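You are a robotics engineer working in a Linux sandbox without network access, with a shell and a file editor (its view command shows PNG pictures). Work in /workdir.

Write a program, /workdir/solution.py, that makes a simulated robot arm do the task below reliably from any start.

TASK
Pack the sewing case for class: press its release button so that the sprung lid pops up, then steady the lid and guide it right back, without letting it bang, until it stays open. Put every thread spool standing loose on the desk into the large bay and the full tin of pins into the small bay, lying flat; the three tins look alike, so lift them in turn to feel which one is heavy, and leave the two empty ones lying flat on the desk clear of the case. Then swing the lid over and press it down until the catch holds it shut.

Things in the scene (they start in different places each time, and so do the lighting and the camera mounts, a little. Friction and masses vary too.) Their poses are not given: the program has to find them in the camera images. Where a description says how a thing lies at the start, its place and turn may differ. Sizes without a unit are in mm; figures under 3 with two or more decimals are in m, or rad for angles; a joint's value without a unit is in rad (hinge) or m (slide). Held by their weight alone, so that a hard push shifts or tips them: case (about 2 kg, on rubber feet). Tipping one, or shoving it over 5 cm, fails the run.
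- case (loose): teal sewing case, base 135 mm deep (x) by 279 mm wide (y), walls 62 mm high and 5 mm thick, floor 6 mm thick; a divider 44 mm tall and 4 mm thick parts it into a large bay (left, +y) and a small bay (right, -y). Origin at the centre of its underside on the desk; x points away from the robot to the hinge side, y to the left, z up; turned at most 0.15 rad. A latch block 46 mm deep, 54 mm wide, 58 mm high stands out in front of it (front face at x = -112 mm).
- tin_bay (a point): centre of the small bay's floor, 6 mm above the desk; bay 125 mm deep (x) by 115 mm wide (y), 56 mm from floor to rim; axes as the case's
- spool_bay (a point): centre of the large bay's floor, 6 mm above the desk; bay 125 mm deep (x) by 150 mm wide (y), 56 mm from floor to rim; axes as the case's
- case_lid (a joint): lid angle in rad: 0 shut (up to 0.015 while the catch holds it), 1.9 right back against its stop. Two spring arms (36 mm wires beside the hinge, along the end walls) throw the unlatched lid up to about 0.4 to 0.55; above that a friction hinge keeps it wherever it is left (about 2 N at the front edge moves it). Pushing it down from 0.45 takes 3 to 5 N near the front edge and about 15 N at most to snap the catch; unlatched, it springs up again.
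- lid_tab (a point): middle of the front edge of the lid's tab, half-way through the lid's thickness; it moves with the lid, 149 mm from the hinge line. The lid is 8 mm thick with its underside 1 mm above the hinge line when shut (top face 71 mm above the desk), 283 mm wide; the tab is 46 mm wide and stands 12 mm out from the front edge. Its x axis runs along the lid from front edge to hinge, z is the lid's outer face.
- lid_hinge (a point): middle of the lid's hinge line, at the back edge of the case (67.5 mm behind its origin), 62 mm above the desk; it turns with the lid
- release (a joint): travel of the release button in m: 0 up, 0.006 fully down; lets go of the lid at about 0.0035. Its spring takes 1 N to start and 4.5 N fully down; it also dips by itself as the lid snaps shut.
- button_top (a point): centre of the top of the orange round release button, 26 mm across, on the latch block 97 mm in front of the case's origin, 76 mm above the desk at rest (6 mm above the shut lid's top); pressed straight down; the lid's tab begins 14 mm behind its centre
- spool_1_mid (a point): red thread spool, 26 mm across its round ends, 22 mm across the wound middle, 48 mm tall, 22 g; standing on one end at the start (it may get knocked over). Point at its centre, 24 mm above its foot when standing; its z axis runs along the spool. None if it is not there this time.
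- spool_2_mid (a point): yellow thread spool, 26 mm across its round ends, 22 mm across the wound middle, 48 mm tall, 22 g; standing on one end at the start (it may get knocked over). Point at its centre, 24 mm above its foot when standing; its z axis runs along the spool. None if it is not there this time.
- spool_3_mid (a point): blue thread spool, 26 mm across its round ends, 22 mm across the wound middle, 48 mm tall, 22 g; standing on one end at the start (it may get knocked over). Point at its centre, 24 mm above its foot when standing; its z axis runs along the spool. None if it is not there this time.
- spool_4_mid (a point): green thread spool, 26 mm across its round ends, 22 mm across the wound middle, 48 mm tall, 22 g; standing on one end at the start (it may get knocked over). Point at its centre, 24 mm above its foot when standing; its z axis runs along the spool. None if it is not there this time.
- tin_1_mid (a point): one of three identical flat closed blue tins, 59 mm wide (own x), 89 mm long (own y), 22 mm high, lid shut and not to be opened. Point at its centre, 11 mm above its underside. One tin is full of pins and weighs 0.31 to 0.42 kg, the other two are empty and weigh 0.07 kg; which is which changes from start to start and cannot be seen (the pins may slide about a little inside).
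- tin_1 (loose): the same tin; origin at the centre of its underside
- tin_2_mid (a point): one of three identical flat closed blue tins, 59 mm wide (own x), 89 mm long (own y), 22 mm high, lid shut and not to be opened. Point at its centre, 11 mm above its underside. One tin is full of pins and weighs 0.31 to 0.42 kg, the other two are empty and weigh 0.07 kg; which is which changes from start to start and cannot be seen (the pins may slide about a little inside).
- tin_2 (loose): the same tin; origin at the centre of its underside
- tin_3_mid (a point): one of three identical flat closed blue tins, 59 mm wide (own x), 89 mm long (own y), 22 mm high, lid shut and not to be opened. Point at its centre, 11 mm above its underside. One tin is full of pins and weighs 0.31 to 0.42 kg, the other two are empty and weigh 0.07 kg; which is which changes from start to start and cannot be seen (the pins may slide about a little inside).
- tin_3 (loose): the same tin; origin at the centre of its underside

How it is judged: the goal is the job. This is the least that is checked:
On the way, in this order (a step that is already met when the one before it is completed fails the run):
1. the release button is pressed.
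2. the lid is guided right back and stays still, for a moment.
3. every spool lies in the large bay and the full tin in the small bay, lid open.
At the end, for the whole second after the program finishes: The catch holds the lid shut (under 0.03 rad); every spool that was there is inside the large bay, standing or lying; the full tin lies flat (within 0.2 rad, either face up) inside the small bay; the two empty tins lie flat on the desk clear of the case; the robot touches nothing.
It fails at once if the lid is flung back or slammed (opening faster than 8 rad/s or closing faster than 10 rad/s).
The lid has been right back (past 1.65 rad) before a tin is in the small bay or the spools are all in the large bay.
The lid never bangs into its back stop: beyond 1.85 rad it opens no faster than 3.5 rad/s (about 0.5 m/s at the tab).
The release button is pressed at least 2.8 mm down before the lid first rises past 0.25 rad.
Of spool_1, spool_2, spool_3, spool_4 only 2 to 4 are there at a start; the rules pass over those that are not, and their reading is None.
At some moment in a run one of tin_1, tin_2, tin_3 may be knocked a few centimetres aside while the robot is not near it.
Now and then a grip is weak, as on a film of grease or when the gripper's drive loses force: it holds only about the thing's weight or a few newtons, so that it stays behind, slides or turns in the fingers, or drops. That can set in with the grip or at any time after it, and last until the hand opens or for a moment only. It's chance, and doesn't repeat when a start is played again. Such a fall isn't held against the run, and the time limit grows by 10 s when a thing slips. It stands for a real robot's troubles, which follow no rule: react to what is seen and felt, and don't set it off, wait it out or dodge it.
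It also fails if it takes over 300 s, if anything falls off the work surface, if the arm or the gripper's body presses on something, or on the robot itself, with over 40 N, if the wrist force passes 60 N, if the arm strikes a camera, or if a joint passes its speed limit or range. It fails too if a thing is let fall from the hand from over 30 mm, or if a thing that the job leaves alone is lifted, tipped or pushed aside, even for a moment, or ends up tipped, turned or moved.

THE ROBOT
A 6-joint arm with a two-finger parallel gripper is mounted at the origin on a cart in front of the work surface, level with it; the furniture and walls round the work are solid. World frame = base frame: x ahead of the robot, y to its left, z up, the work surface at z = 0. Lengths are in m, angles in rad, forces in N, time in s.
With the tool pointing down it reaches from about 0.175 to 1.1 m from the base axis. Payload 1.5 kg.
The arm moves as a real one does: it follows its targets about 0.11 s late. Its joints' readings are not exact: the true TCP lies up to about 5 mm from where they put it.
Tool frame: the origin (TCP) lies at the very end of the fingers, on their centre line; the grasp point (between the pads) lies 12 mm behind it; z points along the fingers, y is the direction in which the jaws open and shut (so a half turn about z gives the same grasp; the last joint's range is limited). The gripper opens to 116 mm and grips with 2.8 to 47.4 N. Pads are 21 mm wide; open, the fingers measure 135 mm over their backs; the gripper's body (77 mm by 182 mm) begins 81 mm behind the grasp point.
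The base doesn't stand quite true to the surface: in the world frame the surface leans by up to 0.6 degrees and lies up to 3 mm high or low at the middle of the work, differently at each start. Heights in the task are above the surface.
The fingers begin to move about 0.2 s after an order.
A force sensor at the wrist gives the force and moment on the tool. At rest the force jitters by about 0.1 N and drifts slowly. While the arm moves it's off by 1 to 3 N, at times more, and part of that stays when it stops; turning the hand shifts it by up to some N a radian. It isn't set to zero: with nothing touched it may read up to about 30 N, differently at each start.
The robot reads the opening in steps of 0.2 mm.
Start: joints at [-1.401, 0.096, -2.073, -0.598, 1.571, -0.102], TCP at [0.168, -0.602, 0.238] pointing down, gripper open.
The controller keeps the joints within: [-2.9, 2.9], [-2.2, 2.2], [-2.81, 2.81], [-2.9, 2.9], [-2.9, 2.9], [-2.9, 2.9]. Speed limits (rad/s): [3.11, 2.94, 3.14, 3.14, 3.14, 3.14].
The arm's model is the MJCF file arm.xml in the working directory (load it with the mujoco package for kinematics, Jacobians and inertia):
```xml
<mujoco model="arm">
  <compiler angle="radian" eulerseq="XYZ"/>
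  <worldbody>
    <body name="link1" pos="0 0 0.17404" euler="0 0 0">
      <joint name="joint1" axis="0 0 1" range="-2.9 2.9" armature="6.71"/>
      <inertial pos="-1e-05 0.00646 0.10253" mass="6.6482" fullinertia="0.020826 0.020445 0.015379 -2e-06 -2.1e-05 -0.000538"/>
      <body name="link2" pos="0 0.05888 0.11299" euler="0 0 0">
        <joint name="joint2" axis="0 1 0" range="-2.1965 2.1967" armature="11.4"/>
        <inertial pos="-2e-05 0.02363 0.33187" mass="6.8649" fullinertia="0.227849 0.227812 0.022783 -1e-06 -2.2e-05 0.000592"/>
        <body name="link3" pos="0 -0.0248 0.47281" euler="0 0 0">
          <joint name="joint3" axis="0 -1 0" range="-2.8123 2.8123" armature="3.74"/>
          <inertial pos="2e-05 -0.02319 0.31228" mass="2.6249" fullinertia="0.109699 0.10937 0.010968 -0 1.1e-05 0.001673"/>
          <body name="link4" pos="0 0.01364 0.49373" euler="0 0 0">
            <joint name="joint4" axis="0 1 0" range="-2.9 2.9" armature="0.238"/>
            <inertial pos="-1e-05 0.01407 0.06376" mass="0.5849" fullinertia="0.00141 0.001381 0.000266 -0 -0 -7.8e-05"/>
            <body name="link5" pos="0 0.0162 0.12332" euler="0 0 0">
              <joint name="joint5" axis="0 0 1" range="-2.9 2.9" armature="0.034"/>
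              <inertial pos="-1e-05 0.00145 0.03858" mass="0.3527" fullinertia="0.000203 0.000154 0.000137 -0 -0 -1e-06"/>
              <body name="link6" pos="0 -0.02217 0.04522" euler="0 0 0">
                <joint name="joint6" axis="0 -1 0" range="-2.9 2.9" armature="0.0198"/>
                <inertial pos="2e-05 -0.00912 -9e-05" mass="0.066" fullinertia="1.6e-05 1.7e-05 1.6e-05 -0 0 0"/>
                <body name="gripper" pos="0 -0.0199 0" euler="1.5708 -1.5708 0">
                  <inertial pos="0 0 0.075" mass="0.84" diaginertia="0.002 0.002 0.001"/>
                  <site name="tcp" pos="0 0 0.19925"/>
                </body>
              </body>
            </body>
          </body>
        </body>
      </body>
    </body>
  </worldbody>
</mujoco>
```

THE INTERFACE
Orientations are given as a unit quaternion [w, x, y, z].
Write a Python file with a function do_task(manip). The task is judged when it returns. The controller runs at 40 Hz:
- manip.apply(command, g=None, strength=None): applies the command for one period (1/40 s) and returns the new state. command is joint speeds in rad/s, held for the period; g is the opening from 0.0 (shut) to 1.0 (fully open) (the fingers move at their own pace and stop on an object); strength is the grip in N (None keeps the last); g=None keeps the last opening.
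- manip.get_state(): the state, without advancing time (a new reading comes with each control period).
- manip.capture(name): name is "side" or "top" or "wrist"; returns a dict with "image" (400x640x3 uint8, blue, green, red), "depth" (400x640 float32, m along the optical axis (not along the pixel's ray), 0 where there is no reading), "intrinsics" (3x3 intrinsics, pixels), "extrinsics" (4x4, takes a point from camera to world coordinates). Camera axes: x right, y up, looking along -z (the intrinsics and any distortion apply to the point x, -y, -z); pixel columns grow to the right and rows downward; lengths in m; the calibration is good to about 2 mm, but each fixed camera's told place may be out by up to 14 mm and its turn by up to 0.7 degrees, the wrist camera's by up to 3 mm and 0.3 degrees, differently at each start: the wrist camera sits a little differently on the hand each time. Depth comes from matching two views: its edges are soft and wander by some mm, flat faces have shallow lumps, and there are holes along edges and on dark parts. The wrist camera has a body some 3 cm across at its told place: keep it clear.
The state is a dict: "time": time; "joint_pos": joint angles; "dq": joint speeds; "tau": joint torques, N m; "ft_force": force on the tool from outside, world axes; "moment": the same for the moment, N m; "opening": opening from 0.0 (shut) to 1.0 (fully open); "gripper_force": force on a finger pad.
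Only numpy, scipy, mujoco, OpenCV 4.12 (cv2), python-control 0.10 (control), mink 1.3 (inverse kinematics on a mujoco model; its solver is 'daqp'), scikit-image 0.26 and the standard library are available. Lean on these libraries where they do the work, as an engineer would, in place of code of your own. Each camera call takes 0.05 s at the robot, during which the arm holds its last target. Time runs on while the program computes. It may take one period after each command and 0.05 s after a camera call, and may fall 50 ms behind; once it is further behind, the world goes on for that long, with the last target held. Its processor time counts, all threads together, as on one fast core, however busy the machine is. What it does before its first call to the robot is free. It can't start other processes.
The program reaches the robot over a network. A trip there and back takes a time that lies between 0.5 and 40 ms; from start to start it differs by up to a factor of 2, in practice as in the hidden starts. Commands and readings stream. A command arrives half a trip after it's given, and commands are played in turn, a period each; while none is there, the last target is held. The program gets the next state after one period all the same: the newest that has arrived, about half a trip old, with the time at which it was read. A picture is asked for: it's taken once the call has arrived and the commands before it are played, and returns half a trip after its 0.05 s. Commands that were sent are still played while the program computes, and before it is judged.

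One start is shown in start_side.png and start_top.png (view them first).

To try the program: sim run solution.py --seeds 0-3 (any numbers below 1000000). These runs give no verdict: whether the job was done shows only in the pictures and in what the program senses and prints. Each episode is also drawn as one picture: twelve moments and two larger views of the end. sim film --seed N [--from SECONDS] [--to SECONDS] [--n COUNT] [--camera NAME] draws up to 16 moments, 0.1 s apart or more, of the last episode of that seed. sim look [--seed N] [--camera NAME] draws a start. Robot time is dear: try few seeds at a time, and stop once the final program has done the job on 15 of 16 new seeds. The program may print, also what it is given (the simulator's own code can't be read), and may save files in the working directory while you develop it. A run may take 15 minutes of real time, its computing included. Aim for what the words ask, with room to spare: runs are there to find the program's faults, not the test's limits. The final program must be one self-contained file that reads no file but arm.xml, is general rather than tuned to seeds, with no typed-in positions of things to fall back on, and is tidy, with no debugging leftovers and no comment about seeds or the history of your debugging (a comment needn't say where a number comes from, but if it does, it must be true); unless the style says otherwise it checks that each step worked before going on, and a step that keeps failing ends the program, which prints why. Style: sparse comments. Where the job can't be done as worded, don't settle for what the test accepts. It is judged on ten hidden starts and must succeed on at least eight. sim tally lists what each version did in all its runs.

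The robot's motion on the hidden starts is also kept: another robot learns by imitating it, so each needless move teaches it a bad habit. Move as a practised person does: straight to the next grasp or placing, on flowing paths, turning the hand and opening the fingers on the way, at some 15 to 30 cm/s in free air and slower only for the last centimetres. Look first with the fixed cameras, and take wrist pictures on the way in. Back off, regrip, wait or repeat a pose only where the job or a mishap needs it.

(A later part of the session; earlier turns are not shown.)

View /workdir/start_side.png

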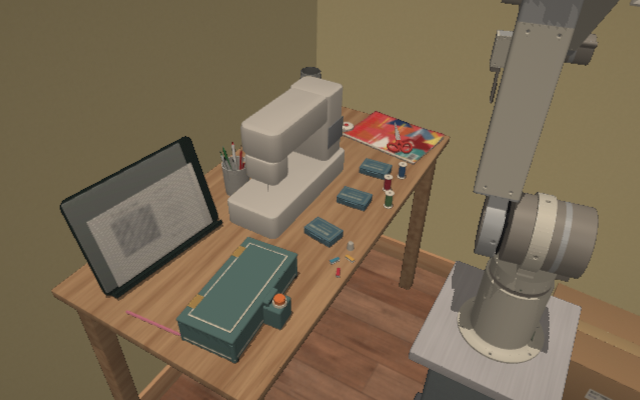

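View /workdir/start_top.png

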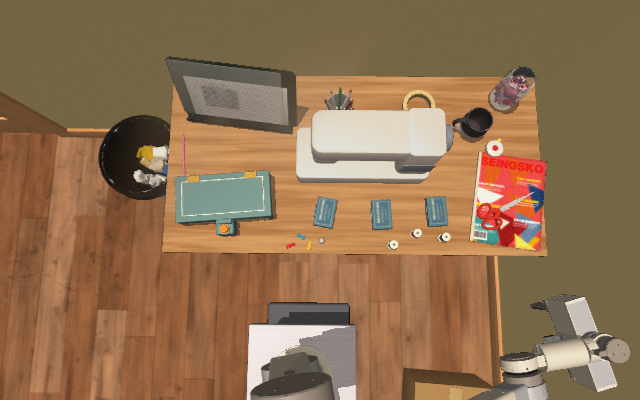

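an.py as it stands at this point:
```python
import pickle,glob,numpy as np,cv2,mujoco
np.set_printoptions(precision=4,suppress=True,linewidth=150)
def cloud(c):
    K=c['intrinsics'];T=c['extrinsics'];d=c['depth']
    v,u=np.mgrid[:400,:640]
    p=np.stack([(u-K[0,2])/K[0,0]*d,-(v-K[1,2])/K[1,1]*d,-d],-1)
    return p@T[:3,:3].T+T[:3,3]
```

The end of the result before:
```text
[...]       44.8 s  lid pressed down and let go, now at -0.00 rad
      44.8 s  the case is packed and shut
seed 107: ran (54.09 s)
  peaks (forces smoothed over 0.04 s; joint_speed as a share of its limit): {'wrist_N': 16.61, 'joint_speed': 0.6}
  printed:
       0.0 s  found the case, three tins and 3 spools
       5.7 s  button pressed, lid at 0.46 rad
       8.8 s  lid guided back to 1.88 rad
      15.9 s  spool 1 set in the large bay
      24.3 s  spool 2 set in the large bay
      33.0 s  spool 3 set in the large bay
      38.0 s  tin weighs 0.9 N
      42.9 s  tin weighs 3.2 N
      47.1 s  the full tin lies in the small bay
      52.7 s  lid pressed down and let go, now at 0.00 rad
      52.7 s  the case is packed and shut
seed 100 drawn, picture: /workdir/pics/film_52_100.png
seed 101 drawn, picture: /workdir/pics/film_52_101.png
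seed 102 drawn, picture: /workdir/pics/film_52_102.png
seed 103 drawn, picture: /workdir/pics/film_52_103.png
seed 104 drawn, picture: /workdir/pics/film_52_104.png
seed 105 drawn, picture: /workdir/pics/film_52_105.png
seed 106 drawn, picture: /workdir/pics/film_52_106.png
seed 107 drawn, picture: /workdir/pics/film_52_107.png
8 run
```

```bash
cd /workdir; sim run solution.py --seeds 108-115 > f2.txt; grep -v "set in the\|printed" f2.txt
python - <<'E'
import re,subprocess,cv2,numpy as np
txt=open('f1.txt').read()+open('f2.txt').read()
pic=dict((int(a),b) for a,b in re.findall(r'seed (\d+) drawn, picture: (\S+)',txt))
ends=[];bays=[]
for blk in re.split(r'(?=seed \d+: )',txt)[1:]:
    n=int(re.match(r'seed (\d+)',blk)[1]);im=cv2.imread(pic[n]);e=im[675:,600:][60:330,100:580].copy();cv2.putText(e,str(n),(5,20),0,.7,(255,255,255),2);ends.append(e)
    t=float(re.search(r'([\d.]+) s  the full tin',blk)[1])+1.3
    o=subprocess.run(f'sim film --seed {n} --from {t} --to {t+.1} --n 1 --camera side',shell=True,capture_output=True,text=True).stdout
    b=cv2.imread(re.search(r'/\S+png',o)[0]);bays.append(b)
print(bays[0].shape)
cv2.imwrite('m.png',np.vstack([np.hstack(ends[i:i+4]) for i in range(0,16,4)]))
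h,w=bays[0].shape[:2]
import pickle;pickle.dump(bays,open('d/bays.pk','wb'))
cv2.imwrite('m2.png',np.vstack([np.hstack([cv2.resize(b,(480,480*h//w)) for b in bays[i:i+4]]) for i in range(0,16,4)]))
E
```

View /workdir/m.png

View /workdir/m2.png

```text
seed 108: ran (43.88 s)
  peaks (forces smoothed over 0.04 s; joint_speed as a share of its limit): {'wrist_N': 16.46, 'joint_speed': 0.5}
       0.0 s  found the case, three tins and 2 spools
       5.9 s  button pressed, lid at 0.46 rad
       9.0 s  lid guided back to 1.87 rad
      32.9 s  tin weighs 4.3 N
      37.0 s  the full tin lies in the small bay
      42.5 s  lid pressed down and let go, now at 0.01 rad
      42.5 s  the case is packed and shut
seed 109: ran (74.98 s)
  peaks (forces smoothed over 0.04 s; joint_speed as a share of its limit): {'wrist_N': 17.0, 'joint_speed': 0.55}
       0.0 s  found the case, three tins and 4 spools
       5.9 s  button pressed, lid at 0.46 rad
       9.0 s  lid guided back to 1.88 rad
      49.0 s  tin weighs 0.9 N
      53.6 s  the tin slipped out
      58.0 s  tin weighs 0.6 N
      62.9 s  tin weighs 3.5 N
      68.0 s  the full tin lies in the small bay
      73.6 s  lid pressed down and let go, now at 0.00 rad
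      73.6 s  the case is packed and shut
seed 110: ran (58.34 s)
  peaks (forces smoothed over 0.04 s; joint_speed as a share of its limit): {'wrist_N': 20.68, 'joint_speed': 0.52}
       0.0 s  found the case, three tins and 4 spools
       6.0 s  button pressed, lid at 0.47 rad
       9.1 s  lid guided back to 1.86 rad
      47.8 s  tin weighs 3.5 N
      51.5 s  the full tin lies in the small bay
      57.0 s  lid pressed down and let go, now at 0.01 rad
      57.0 s  the case is packed and shut
seed 111: ran (61.25 s)
  peaks (forces smoothed over 0.04 s; joint_speed as a share of its limit): {'wrist_N': 18.75, 'joint_speed': 0.6}
       0.0 s  found the case, three tins and 3 spools
       5.9 s  button pressed, lid at 0.46 rad
       9.0 s  lid guided back to 1.87 rad
      39.9 s  tin weighs 0.4 N
      44.7 s  tin weighs 1.0 N
      49.6 s  tin weighs 3.6 N
      54.3 s  the full tin lies in the small bay
      59.9 s  lid pressed down and let go, now at 0.00 rad
      59.9 s  the case is packed and shut
seed 112: ran (57.23 s)
  peaks (forces smoothed over 0.04 s; joint_speed as a share of its limit): {'wrist_N': 17.62, 'joint_speed': 0.55}
       0.0 s  found the case, three tins and 2 spools
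       6.1 s  button pressed, lid at 0.46 rad
       9.2 s  lid guided back to 1.88 rad
      30.9 s  the tin slipped out
      35.5 s  tin weighs 1.0 N
      40.3 s  tin weighs 0.9 N
      45.5 s  tin weighs 3.6 N
      50.4 s  the full tin lies in the small bay
      55.8 s  lid pressed down and let go, now at 0.00 rad
      55.8 s  the case is packed and shut
seed 113: ran (59.52 s)
  peaks (forces smoothed over 0.04 s; joint_speed as a share of its limit): {'wrist_N': 16.79, 'joint_speed': 0.56}
       0.0 s  found the case, three tins and 3 spools
       6.0 s  button pressed, lid at 0.46 rad
       9.0 s  lid guided back to 1.88 rad
      37.5 s  tin weighs 0.7 N
      42.6 s  tin weighs 1.0 N
      47.8 s  tin weighs 3.7 N
      52.5 s  the full tin lies in the small bay
      58.1 s  lid pressed down and let go, now at 0.00 rad
      58.1 s  the case is packed and shut
seed 114: ran (59.26 s)
  peaks (forces smoothed over 0.04 s; joint_speed as a share of its limit): {'wrist_N': 16.48, 'joint_speed': 0.56}
       0.0 s  found the case, three tins and 3 spools
       5.6 s  button pressed, lid at 0.47 rad
       8.7 s  lid guided back to 1.88 rad
      37.8 s  tin weighs 1.1 N
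      42.7 s  tin weighs 1.0 N
      47.6 s  tin weighs 3.3 N
      52.3 s  the full tin lies in the small bay
      57.9 s  lid pressed down and let go, now at 0.01 rad
      57.9 s  the case is packed and shut
seed 115: ran (69.87 s)
  peaks (forces smoothed over 0.04 s; joint_speed as a share of its limit): {'wrist_N': 18.0, 'joint_speed': 0.57}
       0.0 s  found the case, three tins and 3 spools
       5.8 s  button pressed, lid at 0.45 rad
       8.9 s  lid guided back to 1.90 rad
      39.5 s  tin weighs 0.7 N
      44.3 s  the tin does not hang free and firm
      48.1 s  the tin slipped out
      52.6 s  tin weighs 0.4 N
      58.0 s  tin weighs 3.6 N
      62.9 s  the full tin lies in the small bay
      68.5 s  lid pressed down and let go, now at -0.00 rad
      68.5 s  the case is packed and shut
seed 108 drawn, picture: /workdir/pics/film_60_108.png
seed 109 drawn, picture: /workdir/pics/film_60_109.png
seed 110 drawn, picture: /workdir/pics/film_60_110.png
seed 111 drawn, picture: /workdir/pics/film_60_111.png
seed 112 drawn, picture: /workdir/pics/film_60_112.png
seed 113 drawn, picture: /workdir/pics/film_60_113.png
seed 114 drawn, picture: /workdir/pics/film_60_114.png
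seed 115 drawn, picture: /workdir/pics/film_60_115.png
8 run
(450, 1200, 3)
```

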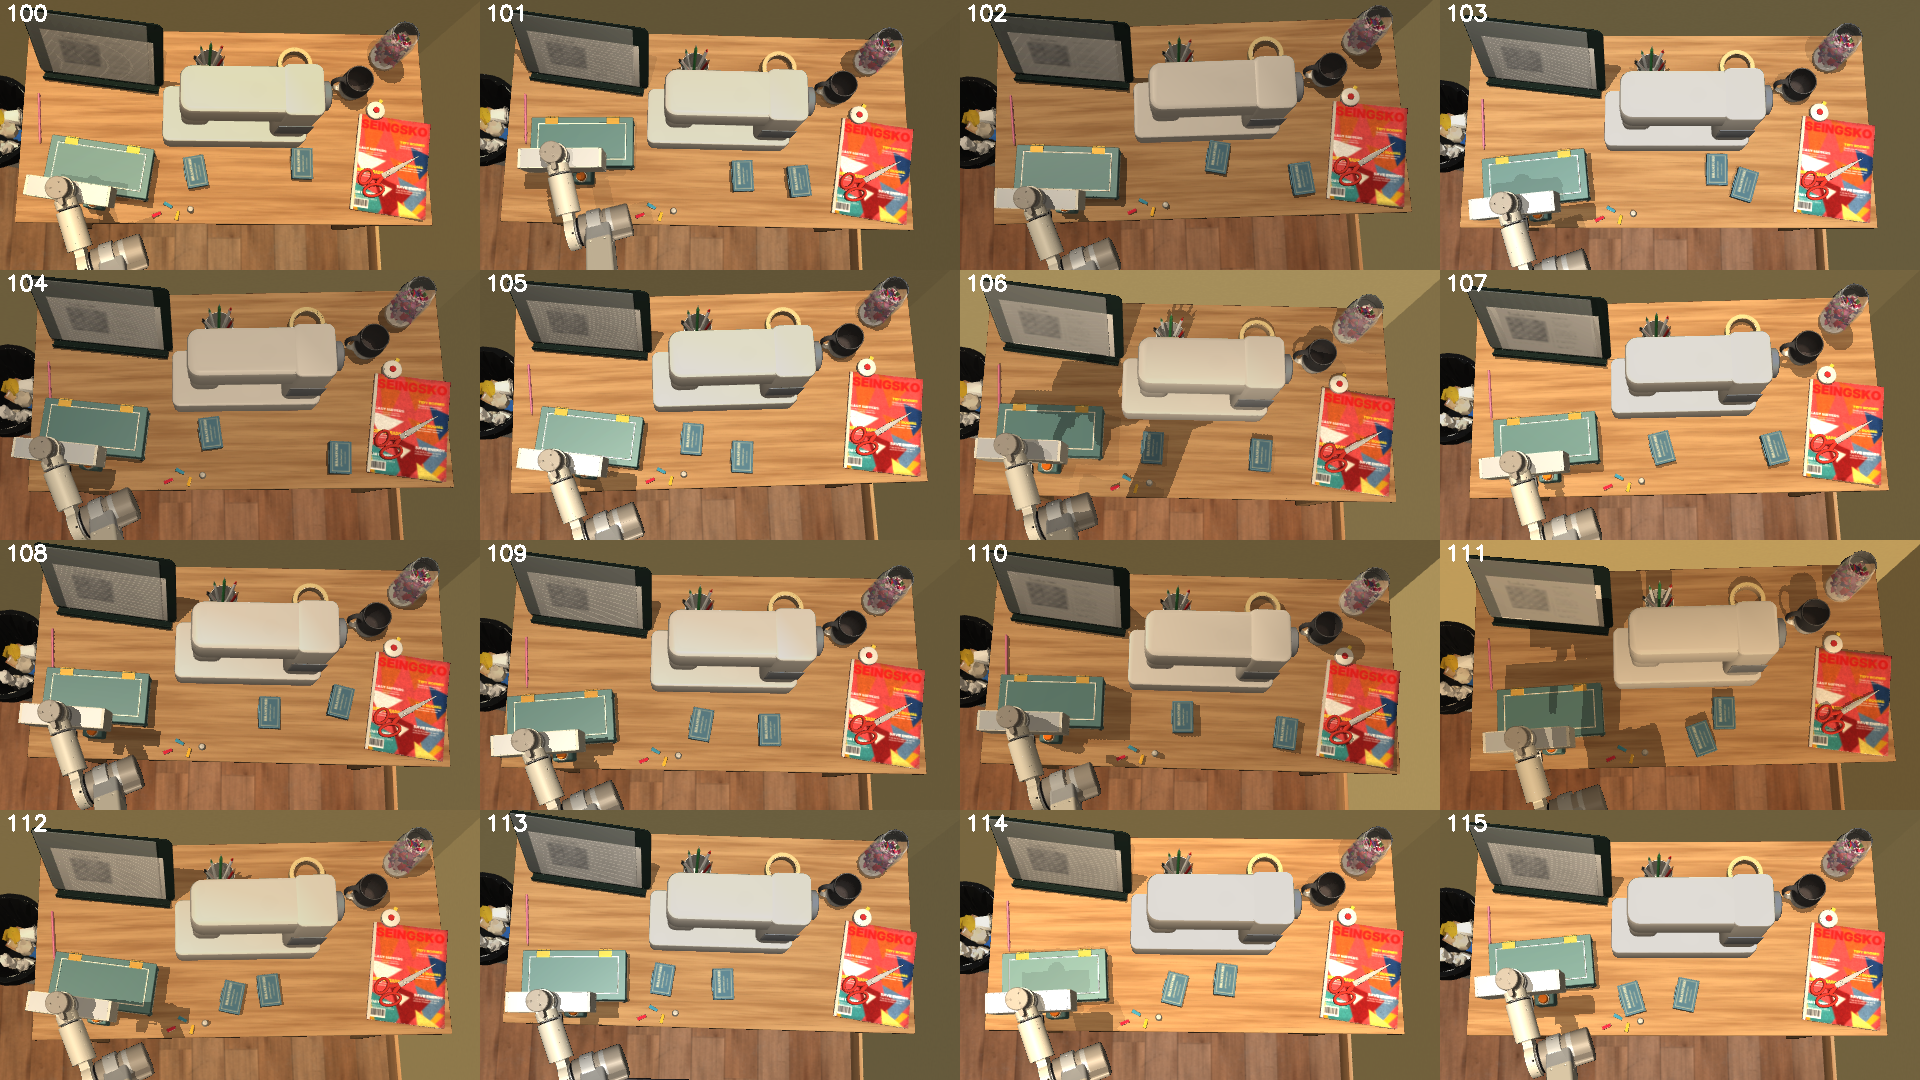

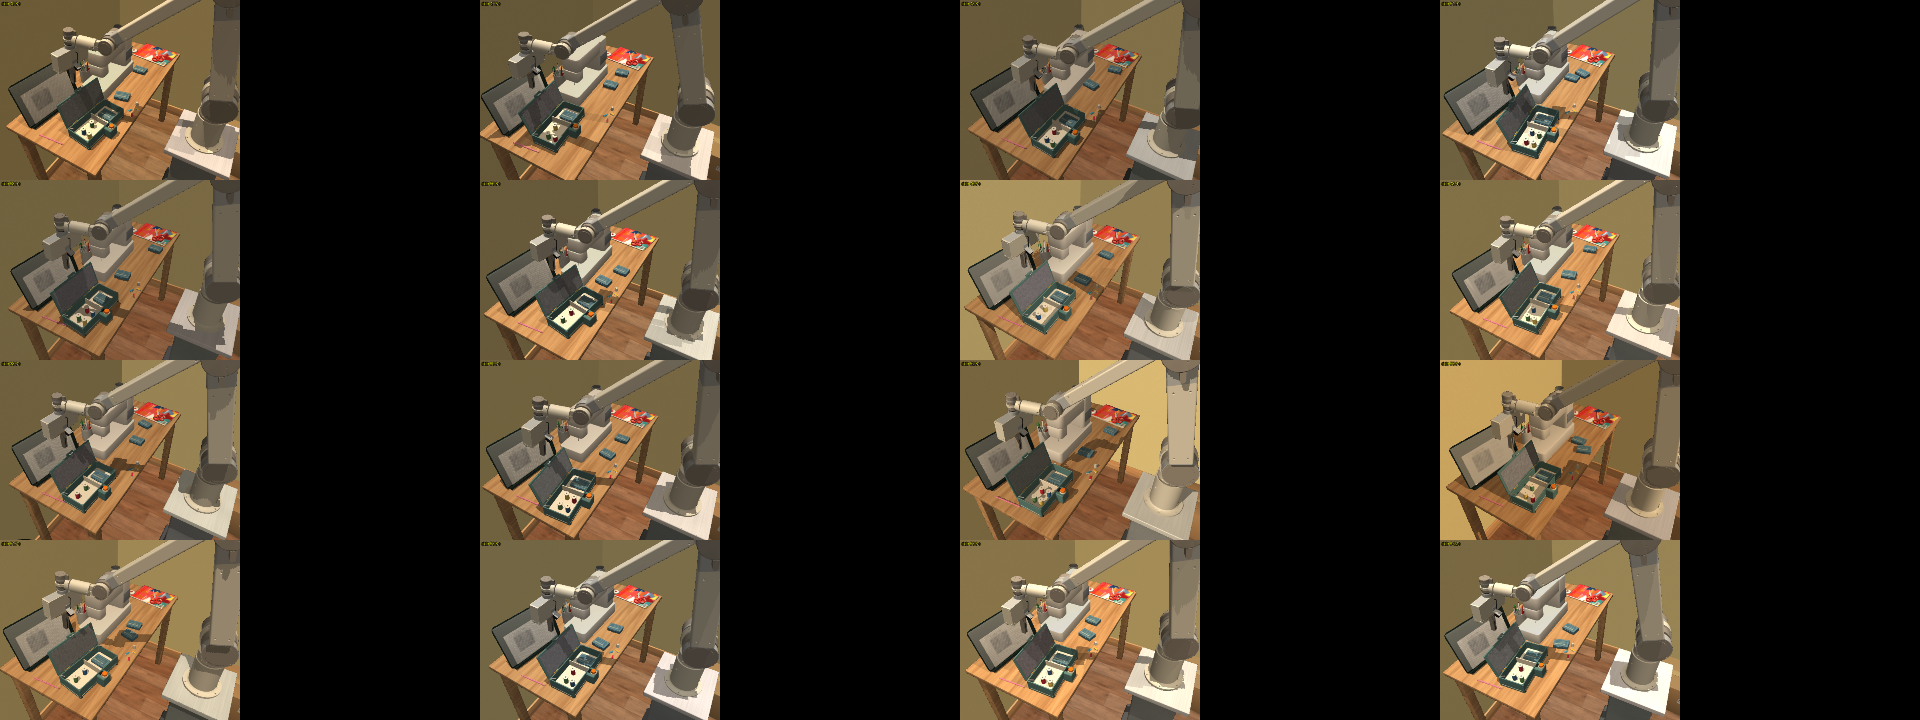

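```bash
cd /workdir; python - <<'E'
import pickle,cv2,numpy as np
b=pickle.load(open('d/bays.pk','rb'));o=[]
for i,x in enumerate(b):
    e=cv2.resize(x[250:400,130:340],None,fx=2.28,fy=2.28,interpolation=cv2.INTER_CUBIC);cv2.putText(e,str(100+i),(5,22),0,.8,(255,255,255),2);o.append(e)
cv2.imwrite('m.png',np.vstack([np.hstack(o[i:i+4]) for i in range(0,16,4)]))
S,C=pickle.load(open('d/s19.pkl','rb'))
for a,c in((39.2,40.2),(43.2,44.3)): print([(round(s['opening']*116),round(s['gripper_force'])) for s in S[::3] if a<s['time']<c])
E
md5sum solution.py; sim tally | tail -8
```

View /workdir/m.png

```text
[(75, 0), (66, 0), (59, 40), (59, 40), (59, 30), (59, 4), (59, 4), (59, 4), (59, 4), (59, 4), (49, 0), (30, 0), (10, 0)]
[(80, 0), (72, 0), (62, 0), (59, 40), (59, 40), (59, 17), (59, 4), (59, 3), (59, 3), (59, 3), (59, 3), (49, 0), (30, 0), (10, 0)]
b000b9cbbb071215cb8e81c80e07a018  solution.py
version 10, dev.py: 1 runs, on seeds 3; peak wrist force 34 N, highest fall 41 mm, largest shift of a thing to be left alone 168 mm
version 11, dev.py: 1 runs, on seeds 13; peak wrist force 17 N, highest fall 78 mm, largest shift of a thing to be left alone 220 mm
version 12, dev.py: 1 runs, on seeds 14; peak wrist force 17 N, highest fall 60 mm, largest shift of a thing to be left alone 178 mm
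version 13, dev.py: 1 runs, on seeds 15; peak wrist force 18 N, highest fall 64 mm, largest shift of a thing to be left alone 535 mm
version 14, dev.py: 1 runs, on seeds 3; peak wrist force 17 N, highest fall 1 mm, largest shift of a thing to be left alone 145 mm
version 15, dev.py: 8 runs, on seeds 17-24; peak wrist force 17 N, highest fall 1 mm, largest shift of a thing to be left alone 582 mm
version 16, dev.py: 4 runs, on seeds 17,20,25-26; peak wrist force 18 N, highest fall 1 mm, largest shift of a thing to be left alone 500 mm
version 17, solution.py as it stands: 16 runs, on seeds 100-115; peak wrist force 21 N, highest fall 1 mm, largest shift of a thing to be left alone 619 mm
```

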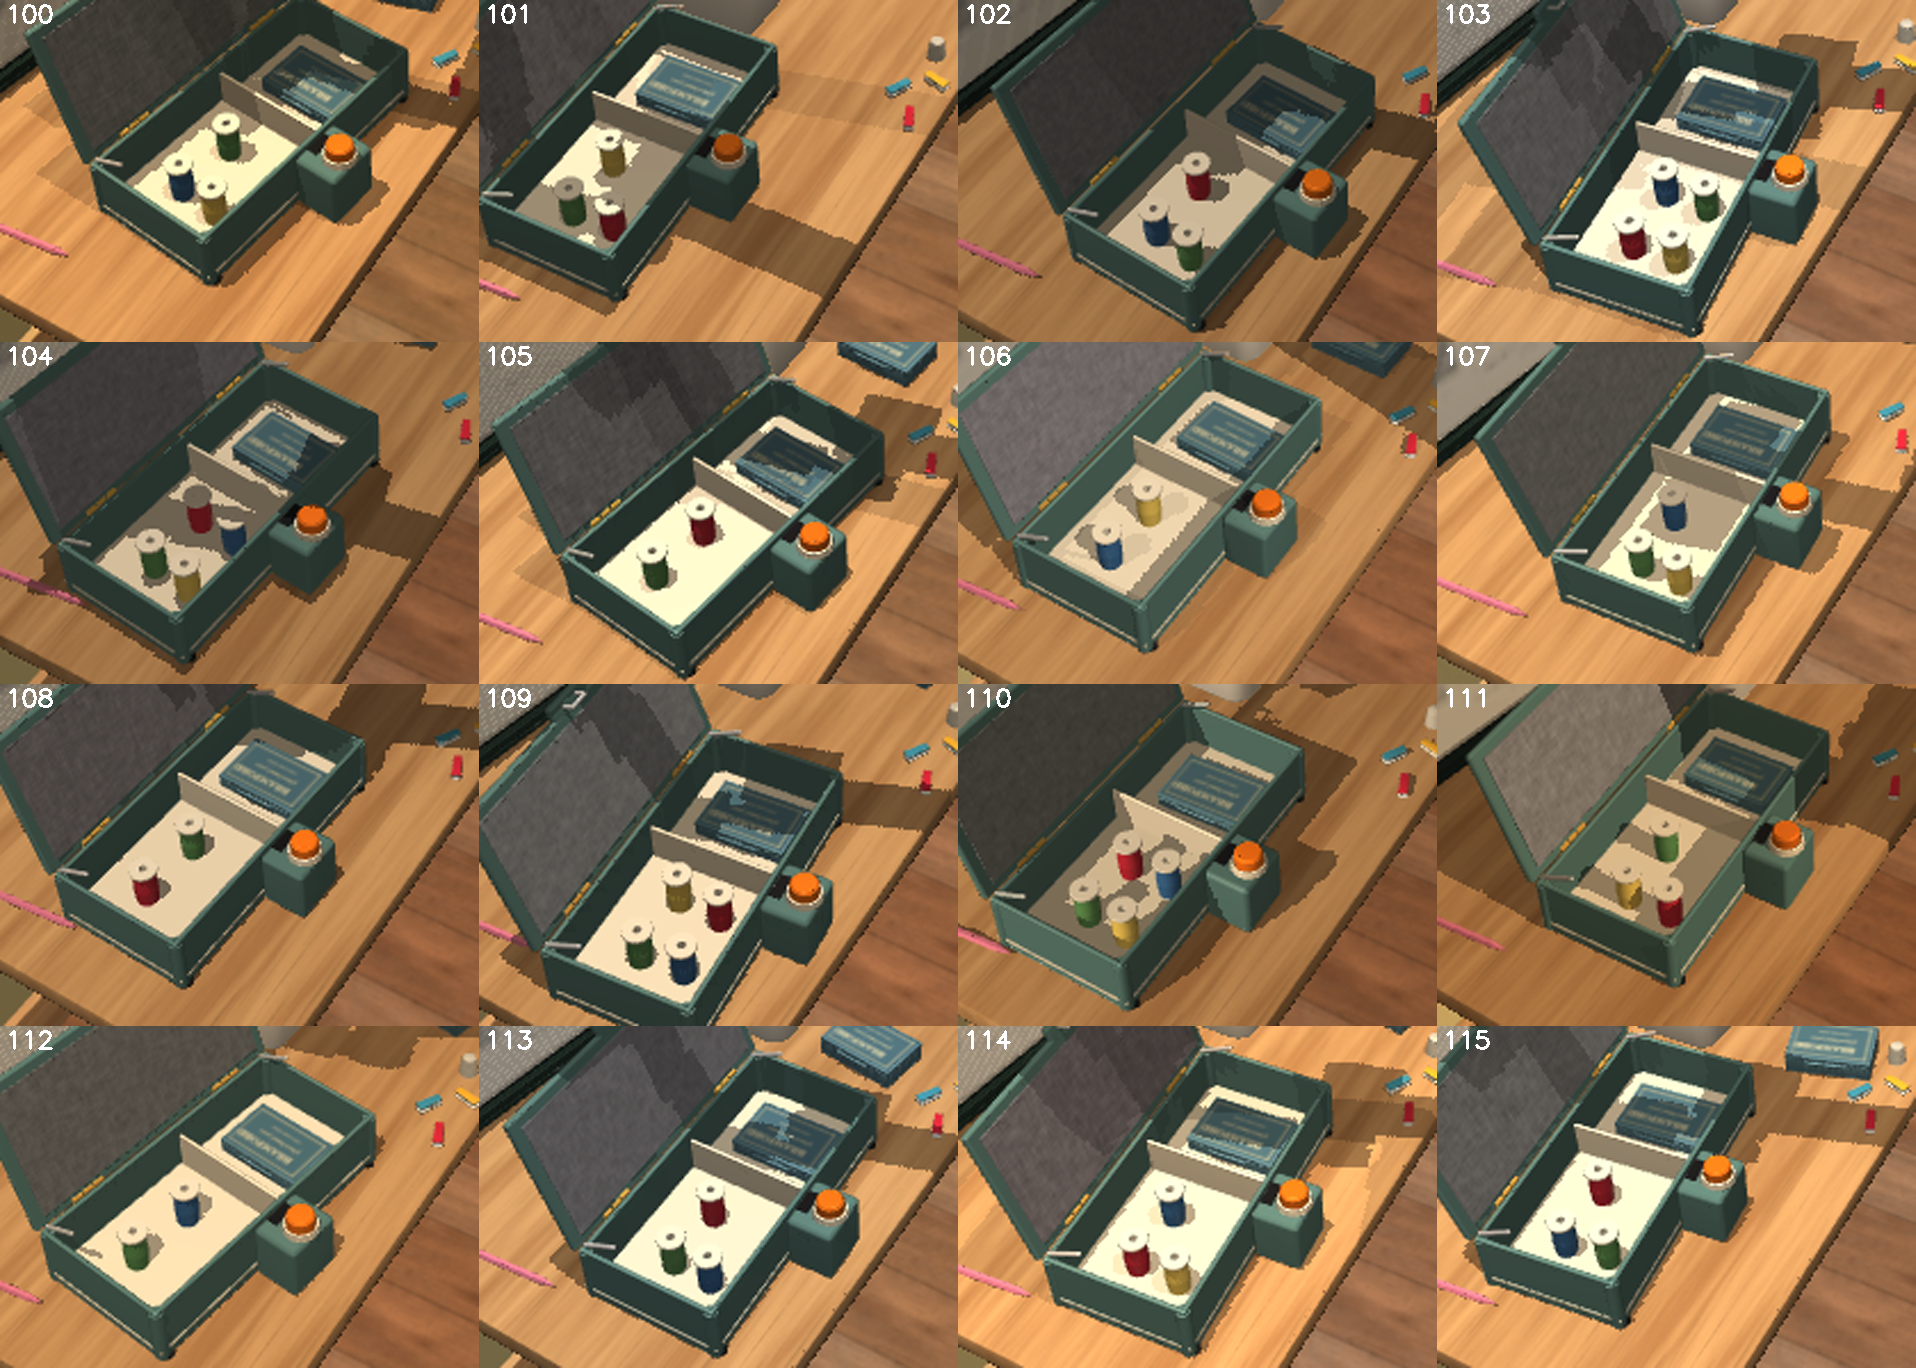

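```bash
cd /workdir; sim tally; python - <<'E'
from an import *
m=mujoco.MjModel.from_xml_path('arm.xml');D=mujoco.MjData(m)
def fk(q): D.qpos[:]=q;mujoco.mj_kinematics(m,D);return D.site_xpos[0].copy()
for n in (3,14,15,17,20,25,26,18,19,21,22,23,24):
    S,C=pickle.load(open(f'd/s{n}.pkl','rb'));h=np.array([s['gripper_force']>1 and .055<s['opening']*.116<.062 for s in S]);e=np.nonzero(h)[0][-1];b=e
    while h[b-1]:b-=1
    print(n,'full tin carried',round(1e3*np.linalg.norm(fk(S[e]['joint_pos'])-fk(S[b]['joint_pos']))),'mm')
E
```

```text
versions 1-5: 18 runs
version 6, dev.py: 6 runs, on seeds 10,12-16; peak wrist force 16 N, highest fall 1 mm, largest shift of a thing to be left alone 541 mm
version 7, dev.py: 1 runs, on seeds 14; peak wrist force 34 N, highest fall 38 mm, largest shift of a thing to be left alone 179 mm
version 8, dev.py: 1 runs, on seeds 15; peak wrist force 39 N, highest fall 60 mm, largest shift of a thing to be left alone 535 mm
version 9, dev.py: 1 runs, on seeds 13; peak wrist force 5 N, highest fall 77 mm, largest shift of a thing to be left alone 97 mm
version 10, dev.py: 1 runs, on seeds 3; peak wrist force 34 N, highest fall 41 mm, largest shift of a thing to be left alone 168 mm
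version 11, dev.py: 1 runs, on seeds 13; peak wrist force 17 N, highest fall 78 mm, largest shift of a thing to be left alone 220 mm
version 12, dev.py: 1 runs, on seeds 14; peak wrist force 17 N, highest fall 60 mm, largest shift of a thing to be left alone 178 mm
version 13, dev.py: 1 runs, on seeds 15; peak wrist force 18 N, highest fall 64 mm, largest shift of a thing to be left alone 535 mm
version 14, dev.py: 1 runs, on seeds 3; peak wrist force 17 N, highest fall 1 mm, largest shift of a thing to be left alone 145 mm
version 15, dev.py: 8 runs, on seeds 17-24; peak wrist force 17 N, highest fall 1 mm, largest shift of a thing to be left alone 582 mm
version 16, dev.py: 4 runs, on seeds 17,20,25-26; peak wrist force 18 N, highest fall 1 mm, largest shift of a thing to be left alone 500 mm
version 17, solution.py as it stands: 16 runs, on seeds 100-115; peak wrist force 21 N, highest fall 1 mm, largest shift of a thing to be left alone 619 mm
3 full tin carried 145 mm
14 full tin carried 177 mm
15 full tin carried 532 mm
17 full tin carried 202 mm
20 full tin carried 459 mm
25 full tin carried 497 mm
26 full tin carried 374 mm
18 full tin carried 425 mm
19 full tin carried 243 mm
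21 full tin carried 143 mm
22 full tin carried 506 mm
23 full tin carried 580 mm
24 full tin carried 332 mm
```

```bash
cd /workdir; mkdir -p /tmp/scratch; for f in *; do case $f in solution.py|arm.xml|start_*.png|pics) ;; *) mv $f /tmp/scratch/;; esac; done; ls; md5sum solution.py
```

```text
arm.xml
pics
solution.py
start_side.png
start_top.png
b000b9cbbb071215cb8e81c80e07a018  solution.py
```

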